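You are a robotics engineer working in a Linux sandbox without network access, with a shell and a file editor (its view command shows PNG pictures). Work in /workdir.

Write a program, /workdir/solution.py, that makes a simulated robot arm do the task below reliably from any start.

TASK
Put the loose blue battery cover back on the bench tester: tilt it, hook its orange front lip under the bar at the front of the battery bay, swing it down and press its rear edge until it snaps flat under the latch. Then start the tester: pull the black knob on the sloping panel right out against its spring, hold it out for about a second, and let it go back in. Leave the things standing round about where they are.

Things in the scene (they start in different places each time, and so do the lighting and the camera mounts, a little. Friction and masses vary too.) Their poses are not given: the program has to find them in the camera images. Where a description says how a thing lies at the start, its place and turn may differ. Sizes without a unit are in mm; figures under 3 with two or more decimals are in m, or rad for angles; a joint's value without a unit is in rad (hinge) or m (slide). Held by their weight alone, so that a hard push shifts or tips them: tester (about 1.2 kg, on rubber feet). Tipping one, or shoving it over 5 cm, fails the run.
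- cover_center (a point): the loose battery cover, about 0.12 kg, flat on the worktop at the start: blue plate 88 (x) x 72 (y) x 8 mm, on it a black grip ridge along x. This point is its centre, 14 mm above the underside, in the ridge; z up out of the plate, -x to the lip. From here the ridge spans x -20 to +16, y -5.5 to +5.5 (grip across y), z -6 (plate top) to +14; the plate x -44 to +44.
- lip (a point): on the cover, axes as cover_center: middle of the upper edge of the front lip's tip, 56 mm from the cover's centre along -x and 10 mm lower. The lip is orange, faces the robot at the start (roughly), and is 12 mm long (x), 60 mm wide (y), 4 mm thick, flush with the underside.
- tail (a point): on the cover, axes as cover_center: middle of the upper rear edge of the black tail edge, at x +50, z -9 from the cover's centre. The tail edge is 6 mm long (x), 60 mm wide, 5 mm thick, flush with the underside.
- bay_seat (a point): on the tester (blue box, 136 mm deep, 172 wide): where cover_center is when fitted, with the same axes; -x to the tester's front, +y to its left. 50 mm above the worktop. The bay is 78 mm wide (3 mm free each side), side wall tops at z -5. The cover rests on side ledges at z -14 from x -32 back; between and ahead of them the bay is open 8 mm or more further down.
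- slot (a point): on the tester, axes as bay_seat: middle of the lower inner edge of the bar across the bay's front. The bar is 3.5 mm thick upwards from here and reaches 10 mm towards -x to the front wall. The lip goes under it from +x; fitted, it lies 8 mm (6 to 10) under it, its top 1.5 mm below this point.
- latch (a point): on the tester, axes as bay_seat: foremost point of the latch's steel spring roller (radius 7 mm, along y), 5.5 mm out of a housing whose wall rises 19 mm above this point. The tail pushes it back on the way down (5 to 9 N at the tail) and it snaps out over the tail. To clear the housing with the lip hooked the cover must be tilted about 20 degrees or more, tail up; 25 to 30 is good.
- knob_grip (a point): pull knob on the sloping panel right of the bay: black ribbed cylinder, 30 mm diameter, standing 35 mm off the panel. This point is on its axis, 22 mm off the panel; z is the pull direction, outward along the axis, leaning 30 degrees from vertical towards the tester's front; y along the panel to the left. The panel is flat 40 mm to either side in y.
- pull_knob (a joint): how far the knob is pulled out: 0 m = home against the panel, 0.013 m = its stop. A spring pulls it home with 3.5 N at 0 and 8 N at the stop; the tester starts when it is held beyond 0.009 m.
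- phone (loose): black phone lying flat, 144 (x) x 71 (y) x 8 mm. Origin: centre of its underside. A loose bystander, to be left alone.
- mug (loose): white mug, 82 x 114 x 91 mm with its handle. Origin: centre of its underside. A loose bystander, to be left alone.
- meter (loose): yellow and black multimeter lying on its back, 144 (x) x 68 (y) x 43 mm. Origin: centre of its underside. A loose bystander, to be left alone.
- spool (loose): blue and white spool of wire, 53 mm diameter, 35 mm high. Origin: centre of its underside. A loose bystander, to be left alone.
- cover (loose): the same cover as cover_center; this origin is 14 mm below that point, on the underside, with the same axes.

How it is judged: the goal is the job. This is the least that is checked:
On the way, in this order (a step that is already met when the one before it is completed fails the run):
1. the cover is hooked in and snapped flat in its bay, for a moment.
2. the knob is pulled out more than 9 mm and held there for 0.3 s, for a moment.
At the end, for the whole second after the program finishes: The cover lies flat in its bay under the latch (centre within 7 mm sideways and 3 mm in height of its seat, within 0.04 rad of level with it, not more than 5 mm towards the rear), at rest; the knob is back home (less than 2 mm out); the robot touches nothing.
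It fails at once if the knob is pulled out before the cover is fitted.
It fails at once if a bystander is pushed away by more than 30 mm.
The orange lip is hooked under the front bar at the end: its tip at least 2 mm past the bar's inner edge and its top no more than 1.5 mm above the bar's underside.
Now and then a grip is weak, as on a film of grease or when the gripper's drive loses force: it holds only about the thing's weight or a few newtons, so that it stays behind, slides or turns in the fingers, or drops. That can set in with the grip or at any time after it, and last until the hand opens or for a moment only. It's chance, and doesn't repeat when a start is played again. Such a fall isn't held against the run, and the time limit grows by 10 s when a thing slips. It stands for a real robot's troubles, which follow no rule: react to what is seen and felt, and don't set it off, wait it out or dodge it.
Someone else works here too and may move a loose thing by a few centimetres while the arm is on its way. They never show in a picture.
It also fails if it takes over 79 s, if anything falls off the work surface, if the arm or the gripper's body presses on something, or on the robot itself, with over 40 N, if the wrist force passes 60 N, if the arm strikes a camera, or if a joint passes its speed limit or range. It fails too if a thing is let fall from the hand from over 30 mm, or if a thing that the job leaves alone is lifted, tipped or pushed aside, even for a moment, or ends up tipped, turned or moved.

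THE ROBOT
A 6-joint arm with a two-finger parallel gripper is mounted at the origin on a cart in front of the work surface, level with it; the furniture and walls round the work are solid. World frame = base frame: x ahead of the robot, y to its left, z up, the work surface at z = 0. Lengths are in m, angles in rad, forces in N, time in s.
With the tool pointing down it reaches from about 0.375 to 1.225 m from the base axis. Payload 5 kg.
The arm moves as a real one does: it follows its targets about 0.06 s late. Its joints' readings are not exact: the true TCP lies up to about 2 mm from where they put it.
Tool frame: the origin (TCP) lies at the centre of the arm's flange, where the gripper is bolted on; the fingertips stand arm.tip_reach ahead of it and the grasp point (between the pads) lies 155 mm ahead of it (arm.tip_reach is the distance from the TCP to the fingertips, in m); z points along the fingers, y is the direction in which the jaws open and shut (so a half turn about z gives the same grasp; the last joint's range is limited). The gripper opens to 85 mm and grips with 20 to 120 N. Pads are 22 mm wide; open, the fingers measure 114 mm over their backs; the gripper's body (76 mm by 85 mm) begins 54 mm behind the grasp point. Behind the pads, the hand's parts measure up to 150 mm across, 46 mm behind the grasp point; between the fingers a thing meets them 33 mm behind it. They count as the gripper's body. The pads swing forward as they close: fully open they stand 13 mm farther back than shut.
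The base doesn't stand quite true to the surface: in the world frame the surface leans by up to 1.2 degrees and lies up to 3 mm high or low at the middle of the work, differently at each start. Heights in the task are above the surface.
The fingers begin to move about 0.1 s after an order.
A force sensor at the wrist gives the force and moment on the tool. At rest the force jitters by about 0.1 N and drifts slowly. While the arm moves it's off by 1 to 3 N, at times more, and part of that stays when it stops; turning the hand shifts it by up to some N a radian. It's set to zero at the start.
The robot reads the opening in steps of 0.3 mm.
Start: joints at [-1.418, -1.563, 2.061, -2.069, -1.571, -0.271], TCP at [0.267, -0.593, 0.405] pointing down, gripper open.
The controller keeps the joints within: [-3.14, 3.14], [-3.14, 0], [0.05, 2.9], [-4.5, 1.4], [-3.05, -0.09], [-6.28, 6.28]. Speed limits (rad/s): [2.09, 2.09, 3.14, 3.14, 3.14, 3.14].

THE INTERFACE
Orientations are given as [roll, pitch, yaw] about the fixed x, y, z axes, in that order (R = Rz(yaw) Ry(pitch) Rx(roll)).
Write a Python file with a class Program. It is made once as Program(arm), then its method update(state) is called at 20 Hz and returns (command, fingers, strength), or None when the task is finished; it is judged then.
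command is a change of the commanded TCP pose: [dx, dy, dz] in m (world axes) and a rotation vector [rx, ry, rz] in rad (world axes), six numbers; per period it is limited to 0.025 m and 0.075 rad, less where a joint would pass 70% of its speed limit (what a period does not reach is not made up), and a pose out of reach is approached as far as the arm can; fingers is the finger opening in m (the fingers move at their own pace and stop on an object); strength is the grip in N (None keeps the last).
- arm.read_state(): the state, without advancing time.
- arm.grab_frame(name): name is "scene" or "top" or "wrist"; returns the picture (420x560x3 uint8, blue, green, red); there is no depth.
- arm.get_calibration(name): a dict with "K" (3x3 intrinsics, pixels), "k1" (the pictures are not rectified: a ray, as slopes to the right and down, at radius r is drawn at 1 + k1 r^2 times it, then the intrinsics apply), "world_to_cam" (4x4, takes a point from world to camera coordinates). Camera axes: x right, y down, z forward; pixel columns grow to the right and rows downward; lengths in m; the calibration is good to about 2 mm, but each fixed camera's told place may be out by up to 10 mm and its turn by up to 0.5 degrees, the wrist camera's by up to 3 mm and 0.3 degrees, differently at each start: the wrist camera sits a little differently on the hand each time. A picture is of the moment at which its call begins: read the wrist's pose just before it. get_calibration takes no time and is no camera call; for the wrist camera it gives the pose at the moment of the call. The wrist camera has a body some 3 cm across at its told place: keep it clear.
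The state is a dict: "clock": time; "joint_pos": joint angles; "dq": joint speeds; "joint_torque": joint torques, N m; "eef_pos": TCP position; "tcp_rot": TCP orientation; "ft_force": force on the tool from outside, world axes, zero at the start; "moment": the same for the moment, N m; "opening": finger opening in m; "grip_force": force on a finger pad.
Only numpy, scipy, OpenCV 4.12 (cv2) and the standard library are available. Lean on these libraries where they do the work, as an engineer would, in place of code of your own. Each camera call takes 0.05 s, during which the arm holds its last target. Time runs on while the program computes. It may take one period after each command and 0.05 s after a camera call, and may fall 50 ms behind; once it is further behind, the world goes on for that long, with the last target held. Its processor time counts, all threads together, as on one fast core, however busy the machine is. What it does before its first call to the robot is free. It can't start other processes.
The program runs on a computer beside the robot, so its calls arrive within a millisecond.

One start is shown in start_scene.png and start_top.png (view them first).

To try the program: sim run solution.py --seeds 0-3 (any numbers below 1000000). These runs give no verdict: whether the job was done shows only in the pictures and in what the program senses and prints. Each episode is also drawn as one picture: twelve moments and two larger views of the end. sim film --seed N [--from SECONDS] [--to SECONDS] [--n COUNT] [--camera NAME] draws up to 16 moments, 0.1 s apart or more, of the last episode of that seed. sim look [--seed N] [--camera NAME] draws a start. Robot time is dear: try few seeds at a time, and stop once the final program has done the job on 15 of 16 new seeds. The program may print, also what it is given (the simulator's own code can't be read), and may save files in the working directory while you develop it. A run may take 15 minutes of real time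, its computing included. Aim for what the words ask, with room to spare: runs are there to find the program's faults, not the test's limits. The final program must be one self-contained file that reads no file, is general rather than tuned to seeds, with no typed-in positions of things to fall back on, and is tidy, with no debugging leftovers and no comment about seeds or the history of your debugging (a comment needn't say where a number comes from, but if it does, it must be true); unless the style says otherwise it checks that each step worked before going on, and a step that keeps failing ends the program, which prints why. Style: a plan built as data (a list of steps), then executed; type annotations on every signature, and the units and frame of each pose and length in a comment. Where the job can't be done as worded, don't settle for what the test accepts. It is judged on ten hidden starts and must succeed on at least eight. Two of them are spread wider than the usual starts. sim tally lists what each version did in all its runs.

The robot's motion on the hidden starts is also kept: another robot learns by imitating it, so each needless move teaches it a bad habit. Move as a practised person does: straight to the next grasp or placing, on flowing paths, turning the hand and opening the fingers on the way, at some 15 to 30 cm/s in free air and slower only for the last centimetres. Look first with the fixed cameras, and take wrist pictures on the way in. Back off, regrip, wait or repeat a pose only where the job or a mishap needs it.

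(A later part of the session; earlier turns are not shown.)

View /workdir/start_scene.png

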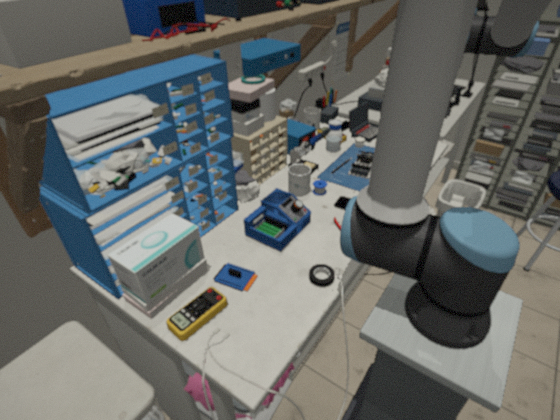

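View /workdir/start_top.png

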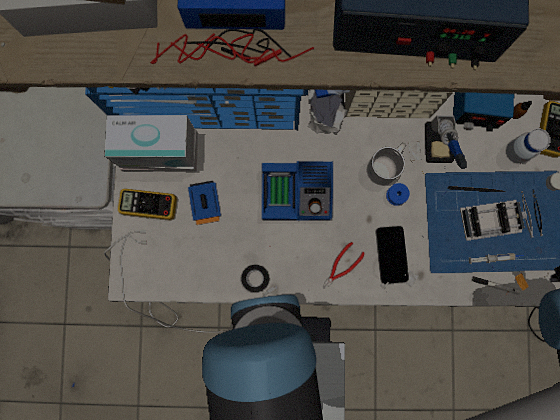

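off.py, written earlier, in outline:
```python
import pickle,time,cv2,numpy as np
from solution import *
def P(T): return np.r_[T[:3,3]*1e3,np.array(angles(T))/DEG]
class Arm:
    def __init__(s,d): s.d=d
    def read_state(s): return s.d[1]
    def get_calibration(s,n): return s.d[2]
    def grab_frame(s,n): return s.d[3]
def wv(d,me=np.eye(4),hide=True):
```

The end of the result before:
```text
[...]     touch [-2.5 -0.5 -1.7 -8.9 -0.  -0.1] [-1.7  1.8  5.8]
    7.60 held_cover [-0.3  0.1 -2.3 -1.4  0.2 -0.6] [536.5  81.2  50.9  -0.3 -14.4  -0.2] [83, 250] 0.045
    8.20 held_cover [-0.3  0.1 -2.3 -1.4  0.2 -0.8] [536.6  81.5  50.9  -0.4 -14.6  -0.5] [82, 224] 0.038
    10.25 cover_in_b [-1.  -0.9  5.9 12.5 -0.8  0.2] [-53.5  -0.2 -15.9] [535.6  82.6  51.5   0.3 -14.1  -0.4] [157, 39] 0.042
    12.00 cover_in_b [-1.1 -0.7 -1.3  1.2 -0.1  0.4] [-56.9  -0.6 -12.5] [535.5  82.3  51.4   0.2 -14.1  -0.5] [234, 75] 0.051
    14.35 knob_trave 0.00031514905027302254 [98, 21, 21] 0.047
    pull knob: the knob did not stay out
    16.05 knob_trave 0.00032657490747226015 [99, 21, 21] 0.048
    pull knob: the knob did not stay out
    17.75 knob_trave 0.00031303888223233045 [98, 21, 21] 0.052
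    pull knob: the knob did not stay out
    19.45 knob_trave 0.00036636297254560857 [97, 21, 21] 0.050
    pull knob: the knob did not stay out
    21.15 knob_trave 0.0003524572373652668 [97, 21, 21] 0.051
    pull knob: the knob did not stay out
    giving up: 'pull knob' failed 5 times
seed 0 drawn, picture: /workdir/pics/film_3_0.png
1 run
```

```bash
cd /workdir; cat > show.py <<'E'
import sys
from off import *
L,S=pickle.load(open(f'data/r{sys.argv[1]}.pk','rb'))
t0,t1=map(float,sys.argv[2:4])
for step,st,r,h,c,b in L:
    if t0<=st['clock']<=t1: print(f"{st['clock']:.2f} {step:9s}",P(inverse(b)@h@DOWN)[:4],'err',((h-c)[:3,3]*1e3).round(1),'F',st['ft_force'].round(1),f"{st['opening']*1e3:.1f} {st['grip_force']:.0f}")
I=[s[3].copy() for s in S if s[0]=='wrist' and (len(sys.argv)<5 or t0<=s[1]['clock']<=t1)][:12]
I+=[I[0]*0]*(-len(I)%3)
cv2.imwrite('m.png',np.vstack([np.hstack(I[i:i+3]) for i in range(0,len(I),3)]))
E
python3 show.py 54346_28396 8.2 14.6
```

View /workdir/m.png

```text
8.20 hook      [ 2.3  -0.49 57.17 18.35] err [0.1 0.2 4.5] F [ 0.8 -5.4 -1.8] 9.6 58
8.30 hook      [ 1.9  -0.72 53.24 18.41] err [-0.3  0.1  1.6] F [ 1.6 -5.5 -0.3] 9.6 59
8.35 hook      [ 2.04 -0.72 52.44 18.46] err [-0.  -0.   2.5] F [ 1.3 -5.8 -0.3] 9.6 59
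8.40 hook      [ 2.03 -0.71 51.42 18.48] err [ 0.2 -0.1  4.2] F [ 1.4 -5.6  0. ] 9.6 59
8.45 hook      [ 1.96 -0.63 49.75 18.49] err [ 0.4 -0.1  5.9] F [ 1.3 -5.5  0.2] 9.6 59
8.50 hook      [ 1.84 -0.58 47.31 18.5 ] err [ 0.5 -0.2  7. ] F [ 1.6 -5.4 -0. ] 9.6 59
8.55 hook      [ 1.61 -0.53 44.13 18.5 ] err [ 0.6 -0.2  7.3] F [ 1.5 -5.6 -0.5] 9.6 59
8.60 hook      [ 1.31 -0.49 40.64 18.48] err [ 0.5 -0.2  7.3] F [ 1.6 -5.8 -0.8] 9.6 59
8.65 hook      [ 1.02 -0.43 37.1  18.47] err [ 0.5 -0.2  7.2] F [ 1.4 -6.2 -0.9] 9.6 59
8.70 hook      [ 0.74 -0.38 33.58 18.46] err [ 0.5 -0.2  7.1] F [ 1.4 -5.8 -0.5] 9.6 59
8.75 hook      [ 0.48 -0.32 30.09 18.45] err [ 0.4 -0.2  6.5] F [ 1.9 -5.3 -0.6] 9.6 59
8.80 hook      [ 0.2  -0.26 26.71 18.43] err [ 0.3 -0.1  5. ] F [ 1.7 -5.4 -1. ] 9.6 59
8.85 hook      [-0.06 -0.22 23.81 18.42] err [ 0.1 -0.1  3.1] F [ 1.1 -5.3 -1.4] 9.6 59
8.90 hook      [-0.27 -0.2  21.79 18.41] err [ 0.4 -0.2  1.4] F [ 1.4 -5.7 -1.4] 9.6 59
8.95 hook      [-0.47 -0.19 20.66 18.4 ] err [ 1.2 -0.4  0.5] F [ 1.2 -5.7 -1.1] 9.6 59
9.00 hook      [-0.9  -0.18 20.21 18.4 ] err [ 2.4 -0.7  0.4] F [ 1.7 -5.8 -0.6] 9.6 59
9.05 hook      [-1.81 -0.17 19.99 18.41] err [ 3.4 -0.9  0.7] F [ 1.6 -5.9 -0.5] 9.6 59
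9.10 hook      [-3.31 -0.16 19.68 18.42] err [ 4.  -1.   0.8] F [ 1.6 -5.7 -0.5] 9.6 59
9.15 hook      [-5.23 -0.16 19.24 18.42] err [ 3.7 -1.   0.8] F [ 1.7 -5.5 -0.5] 9.6 59
9.20 hook      [-7.25 -0.15 18.75 18.42] err [ 2.7 -0.7  0.7] F [ 1.3 -5.7 -0.8] 9.6 59
9.25 hook      [-9.01 -0.14 18.24 18.35] err [ 1.2 -0.3  0.7] F [ 0.8 -5.3 -0.7] 9.6 59
9.30 hook      [-10.14  -0.16  17.76  18.13] err [-0.1  0.   0.9] F [ 0.6 -5.4 -0.9] 9.6 59
9.35 hook      [-10.63  -0.18  17.2   17.65] err [-0.9  0.2  1.1] F [ 0.8 -5.3 -0.9] 9.6 59
9.40 hook      [-10.56  -0.15  16.54  16.88] err [-1.3  0.3  1.4] F [ 0.6 -5.4 -0.5] 9.6 59
9.45 hook      [-10.16  -0.14  15.78  15.85] err [-1.3  0.4  1.6] F [ 1.1 -5.4 -0.5] 9.6 59
9.50 hook      [-9.61 -0.13 14.92 14.65] err [-1.3  0.4  1.8] F [ 1.2 -5.4 -0.8] 9.6 59
9.55 hook      [-9.02 -0.13 14.04 13.38] err [-1.1  0.3  1.9] F [ 1.6 -5.5 -1. ] 9.6 59
9.60 hook      [-8.48 -0.13 13.11 12.1 ] err [-1.1  0.3  1.9] F [ 1.9 -5.8 -0.3] 9.6 59
9.65 hook      [-7.97 -0.14 12.16 10.81] err [-1.   0.3  1.9] F [ 1.7 -5.9 -0.8] 9.6 59
9.70 hook      [-7.49 -0.14 11.19  9.52] err [-1.   0.3  2. ] F [ 1.5 -5.5 -1.1] 9.6 59
9.75 hook      [-7.02 -0.14 10.22  8.24] err [-1.   0.3  1.9] F [ 1.4 -5.7 -1. ] 9.6 59
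9.80 hook      [-6.54 -0.14  9.25  6.95] err [-0.9  0.3  1.8] F [ 1.5 -5.4 -1. ] 9.6 59
9.85 hook      [-6.06 -0.14  8.33  5.72] err [-0.7  0.2  1.5] F [ 1.7 -5.5 -0.9] 9.6 59
9.90 hook      [-5.58 -0.15  7.56  4.64] err [-0.5  0.1  1.1] F [ 1.6 -5.5 -1.4] 9.6 59
9.95 hook      [-5.18 -0.16  6.97  3.82] err [-0.2  0.   0.7] F [ 1.9 -5.6 -1.4] 9.6 59
10.00 hook      [-4.94 -0.16  6.6   3.29] err [ 0.1 -0.   0.3] F [-1.4 -4.8  4. ] 9.6 59
10.05 hook      [-4.72 -0.14  6.52  3.06] err [ 0.3 -0.1  0.2] F [-1.7 -5.   6.5] 9.6 60
10.10 hook      [-4.64 -0.13  6.54  2.99] err [ 0.4 -0.1  0.3] F [-2.  -5.1  7.1] 9.6 60
10.15 hook      [-4.65 -0.13  6.55  2.98] err [ 0.3 -0.1  0.3] F [-2.  -5.1  7.1] 9.6 60
10.20 hook      [-4.71 -0.12  6.54  2.98] err [ 0.3 -0.1  0.3] F [-2.  -5.2  7.3] 9.6 60
10.25 press     [-3.48 -0.88  5.89  2.23] err [-0.   0.   0.1] F [ 1.1 -5.4  0.2] 15.5 0
10.35 press     [-3.6  -0.89  5.76  2.21] err [-1.2  0.3 -0.3] F [ 1.3 -5.6  0. ] 18.9 0
10.40 press     [-3.42 -0.91  5.77  2.18] err [-3.3  0.9 -0.9] F [ 0.8 -5.3 -0.1] 18.9 0
10.45 press     [-2.45 -0.91  5.98  2.1 ] err [-6.1  1.6 -1.6] F [ 0.4 -5.  -0.4] 18.9 0
10.50 press     [-0.26 -0.95  6.49  1.95] err [-8.5  2.3 -2.3] F [ 0.5 -5.3  0.1] 18.9 0
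10.55 press     [ 3.28 -1.01  7.35  1.72] err [-9.7  2.6 -2.6] F [ 0.9 -5.4  0.1] 18.9 0
10.60 press     [ 7.82 -1.1   8.42  1.43] err [-10.    2.7  -2.7] F [ 1.5 -5.7 -0. ] 18.9 0
10.65 press     [12.76 -1.19  9.68  1.14] err [-9.9  2.7 -2.6] F [ 1.7 -5.9  0.4] 18.9 0
10.70 press     [17.71 -1.28 10.92  0.84] err [-8.9  2.4 -2.3] F [ 2.  -5.8  0.6] 18.9 0
10.75 press     [22.45 -1.37 12.13  0.56] err [-6.8  1.8 -1.7] F [ 1.8 -6.1  0.5] 18.9 0
10.80 press     [26.51 -1.45 13.16  0.32] err [-4.1  1.1 -1. ] F [ 1.9 -6.2  0.3] 18.9 0
10.85 press     [29.35 -1.5  13.85  0.15] err [-1.6  0.4 -0.2] F [ 2.2 -6.   0. ] 18.9 0
10.90 press     [30.83 -1.53 14.18  0.06] err [-0.2  0.   0.7] F [ 2.4 -5.7  0.3] 18.9 0
10.95 press     [31.29 -1.53 14.14  0.04] err [ 0.3 -0.1  1.8] F [ 1.9 -5.6  0.3] 18.9 0
11.00 press     [31.25 -1.52 13.57  0.02] err [ 0.2 -0.   2.9] F [ 1.6 -5.5  0.1] 18.9 0
11.05 press     [31.18 -1.52 12.46  0.02] err [ 0.2 -0.   3.5] F [ 1.8 -5.4  0.3] 18.9 0
11.10 press     [31.11 -1.52 10.89  0.01] err [0.1 0.  3.7] F [ 1.4 -5.8 -0. ] 18.9 0
11.15 press     [31.06 -1.52  9.14  0.01] err [0.  0.  3.7] F [ 1.3 -5.4  1.1] 18.9 1
11.20 press     [31.24 -1.5   7.5   0.03] err [ 0.2 -0.   3.8] F [ 3.1 -5.4  2.3] 18.9 1
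11.25 press     [31.31 -1.51  5.8   0.04] err [ 0.3 -0.   3.9] F [ 2.2 -5.5  1. ] 18.9 0
11.30 press     [31.21 -1.52  3.98  0.02] err [ 0.2 -0.   3.8] F [ 2.  -5.8  1. ] 18.9 0
11.35 press     [31.19 -1.52  2.21  0.02] err [ 0.2 -0.   3.8] F [ 1.8 -5.6  0.7] 18.9 0
11.40 press     [31.09 -1.52  0.39  0.01] err [0.1 0.  3.4] F [ 1.4 -5.6 -0.1] 18.9 0
11.45 press     [31.01 -1.53 -1.35  0.  ] err [-0.   0.   2.6] F [ 1.4 -5.6 -0.5] 18.9 0
11.50 press     [30.96 -1.53 -2.82 -0.01] err [-0.   0.   1.7] F [ 1.4 -5.5 -0.7] 18.9 0
11.55 press     [31.34 -1.46 -3.49  0.04] err [ 0.4 -0.   0.8] F [-5.2 -4.7 25.3] 18.9 13
11.60 press     [31.87 -1.43 -3.54  0.11] err [ 1.5 -0.3 -0.8] F [-5.  -4.8 26.4] 18.9 13
11.65 press     [31.81 -1.41 -3.23  0.15] err [ 2.6 -0.7 -4. ] F [ 0.8 -6.1 12.2] 18.9 6
11.70 press     [30.81 -1.45 -2.18  0.18] err [ 3.6 -1.1 -8.8] F [ 1.7 -5.9 -1.3] 18.9 0
11.75 press     [29.17 -1.46  0.77  0.34] err [  4.7  -1.6 -13.8] F [ 2.1 -6.3 -1.5] 18.9 0
11.80 press     [27.1  -1.38  6.2   0.7 ] err [  5.7  -2.  -17.6] F [ 1.9 -5.8 -1.3] 18.9 0
11.85 press     [24.44 -1.23 13.75  1.2 ] err [  6.4  -2.2 -19.5] F [ 1.6 -6.2 -0.6] 18.9 0
11.90 press     [21.37 -1.03 22.7   1.81] err [  6.6  -2.3 -19.9] F [ 2.  -5.9 -0.4] 18.9 0
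11.95 press     [18.14 -0.81 32.17  2.45] err [  6.5  -2.2 -19.6] F [ 2.5 -6.  -0.3] 18.9 0
12.00 reach knob [14.8  -0.26 41.78  3.16] err [  6.2  -1.9 -17.8] F [ 1.7 -6.  -0.2] 18.9 0
12.10 reach knob [11.01  0.03 53.44  3.98] err [  5.4  -0.3 -11.7] F [ 2.8 -6.1 -2.7] 18.9 0
12.15 reach knob [ 8.65 -0.24 58.86  4.36] err [ 6.6  1.8 -9.5] F [ 2.5 -5.3  0.1] 18.9 0
12.20 reach knob [ 6.11 -1.26 64.38  4.92] err [ 8.4  5.  -5. ] F [ 2.2 -5.1  2.1] 24.8 0
12.25 reach knob [ 3.35 -3.69 68.06  5.57] err [11.   8.5 -1. ] F [ 2.4 -4.1  1.9] 32.4 0
12.30 reach knob [-0.06 -7.99 69.56  6.35] err [13.8 11.6  1. ] F [ 2.5 -4.5  1.3] 39.8 0
12.35 reach knob [ -4.39 -14.18  69.57   7.29] err [16.1 13.8  1.6] F [ 3.1 -4.4  0.6] 46.8 0
12.40 reach knob [ -9.72 -21.96  68.96   8.42] err [17.2 14.9  1.7] F [ 1.7 -4.8 -0. ] 47.9 0
12.45 reach knob [-15.75 -30.68  68.19   9.69] err [17.4 15.3  1.5] F [ 0.8 -5.3  1.1] 47.9 0
12.50 reach knob [-22.03 -39.75  67.42  11.01] err [17.3 15.3  1.4] F [ 1.3 -4.8  0.3] 47.9 0
12.55 reach knob [-28.28 -48.87  66.71  12.35] err [16.8 14.9  1.3] F [ 1.3 -4.9  1.1] 47.9 0
12.60 reach knob [-34.45 -57.9   66.03  13.68] err [15.3 13.7  1.1] F [ 1.4 -5.   1. ] 47.9 0
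12.65 grip knob [-40.35 -66.44  65.35  14.94] err [12.6 11.4  1. ] F [ 0.7 -5.8  0.8] 47.9 0
12.70 grip knob [-45.54 -73.86  64.7   16.04] err [8.8 8.6 1.3] F [ 0.  -6.8  0.6] 47.9 0
12.75 grip knob [-49.5  -79.66  64.03  16.89] err [4.4 5.8 2.4] F [-0.7 -6.4  1.2] 47.9 0
12.80 grip knob [-51.83 -83.65  63.04  17.49] err [0.2 3.4 4.2] F [-0.4 -5.9  1. ] 47.9 0
12.85 grip knob [-52.41 -85.9   61.35  17.83] err [-2.9  1.9  6.2] F [-0.2 -5.9  1.2] 47.9 0
12.90 grip knob [-51.35 -86.85  58.93  17.98] err [-4.5  1.3  8. ] F [ 0.5 -5.6  1.1] 47.9 0
12.95 grip knob [-49.37 -87.05  55.53  18.03] err [-5.   1.3  8.9] F [ 1.1 -5.8  1.5] 47.9 0
13.00 grip knob [-46.93 -87.07  51.5   18.03] err [-5.1  1.3  9.2] F [ 1.5 -5.8  1.1] 47.9 0
13.05 grip knob [-44.41 -87.04  47.18  18.02] err [-5.1  1.3  9.2] F [ 1.5 -5.7  1. ] 47.9 0
13.10 grip knob [-41.9  -87.02  42.79  18.01] err [-5.1  1.3  9.1] F [ 1.6 -5.   0.7] 47.9 0
13.15 grip knob [-39.41 -87.01  38.41  18.01] err [-4.9  1.3  8.8] F [ 1.8 -5.7  0.7] 47.9 0
13.20 grip knob [-36.94 -87.01  34.1   18.  ] err [-4.4  1.1  7.8] F [ 1.4 -5.4  1. ] 47.9 0
13.25 grip knob [-34.66 -87.02  30.07  18.  ] err [-3.4  0.9  6. ] F [ 1.6 -5.4  0.5] 47.9 0
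13.30 grip knob [-32.77 -87.02  26.69  17.98] err [-2.3  0.6  3.9] F [ 2.1 -5.7 -0. ] 47.9 0
13.35 grip knob [-31.44 -87.03  24.26  17.97] err [-1.2  0.3  1.9] F [ 2.  -5.6  0.4] 47.9 0
13.40 grip knob [-30.67 -87.03  22.85  17.97] err [-0.5  0.1  0.5] F [ 1.7 -5.5  0.3] 47.9 0
13.45 grip knob [-30.33 -87.02  22.34  17.98] err [-0.1  0.  -0. ] F [ 1.4 -5.3  0.8] 47.9 0
13.50 grip knob [-30.24 -87.01  22.22  17.98] err [-0.  -0.  -0.1] F [ 1.3 -5.4  0.8] 47.9 0
13.55 grip knob [-30.22 -87.    22.26  17.99] err [-0.   0.  -0.1] F [ 1.3 -5.3  0.9] 47.9 0
13.60 grip knob [-30.21 -87.    22.3   17.99] err [-0.   0.  -0.1] F [ 1.3 -5.4  0.8] 42.0 0
13.65 grip knob [-30.2  -87.    22.33  18.  ] err [-0.  0. -0.] F [ 1.3 -5.3  0.8] 34.7 0
13.70 grip knob [-30.17 -87.    22.38  18.  ] err [ 0. -0.  0.] F [-5.9 -4.  11.7] 28.8 40
13.75 pull knob [-30.16 -87.    22.44  18.01] err [ 0.1 -0.   0. ] F [-4.9 -4.1  9.2] 28.8 40
13.80 pull knob [-30.18 -86.99  22.46  18.01] err [ 0.2 -0.1 -0.3] F [-4.  -4.4  8.1] 28.8 40
13.85 pull knob [-30.24 -86.99  22.53  18.01] err [ 0.6 -0.2 -1. ] F [-0.2 -4.9  3. ] 28.8 39
13.90 pull knob [-30.46 -87.    22.79  18.  ] err [ 0.4 -0.1 -0.7] F [ 4.1 -6.  -2.5] 28.8 40
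13.95 pull knob [-30.74 -87.02  23.29  17.99] err [ 0.1 -0.  -0.2] F [ 3.5 -6.5 -2.3] 28.8 40
14.00 pull knob [-30.81 -87.02  23.49  18.  ] err [ 0. -0. -0.] F [ 3.8 -6.5 -2.5] 28.8 40
14.05 pull knob [-30.82 -87.02  23.52  18.  ] err [ 0. -0.  0.] F [ 3.9 -6.5 -2.5] 28.8 40
14.10 pull knob [-30.82 -87.02  23.51  18.  ] err [ 0. -0.  0.] F [ 3.9 -6.5 -2.3] 28.8 40
14.15 pull knob [-30.82 -87.02  23.51  18.  ] err [ 0. -0.  0.] F [ 3.9 -6.4 -2.3] 28.8 40
14.20 pull knob [-30.82 -87.02  23.5   18.  ] err [ 0. -0.  0.] F [ 4.  -6.5 -2.4] 28.8 40
14.25 pull knob [-30.82 -87.02  23.5   18.  ] err [ 0. -0. -0.] F [ 3.9 -6.5 -2.3] 28.8 40
14.30 pull knob [-30.82 -87.02  23.5   18.  ] err [ 0. -0. -0.] F [ 4.  -6.5 -2.3] 28.8 40
14.35 pull knob [-30.82 -87.02  23.5   18.  ] err [ 0. -0. -0.] F [ 3.9 -6.6 -2.3] 28.8 40
14.45 pull knob [-30.82 -87.02  23.5   18.  ] err [ 0. -0. -0.] F [ 3.9 -6.6 -2.3] 28.8 40
14.50 pull knob [-30.82 -87.02  23.5   18.  ] err [ 0. -0. -0.] F [ 3.9 -6.5 -2.4] 28.8 40
14.55 grip knob [-30.85 -87.01  23.49  18.  ] err [ 0. -0. -0.] F [ 1.2 -5.4  0.9] 34.7 0
14.60 grip knob [-30.86 -87.    23.49  18.  ] err [-0.  0.  0.] F [ 1.2 -5.3  1. ] 42.0 0
```

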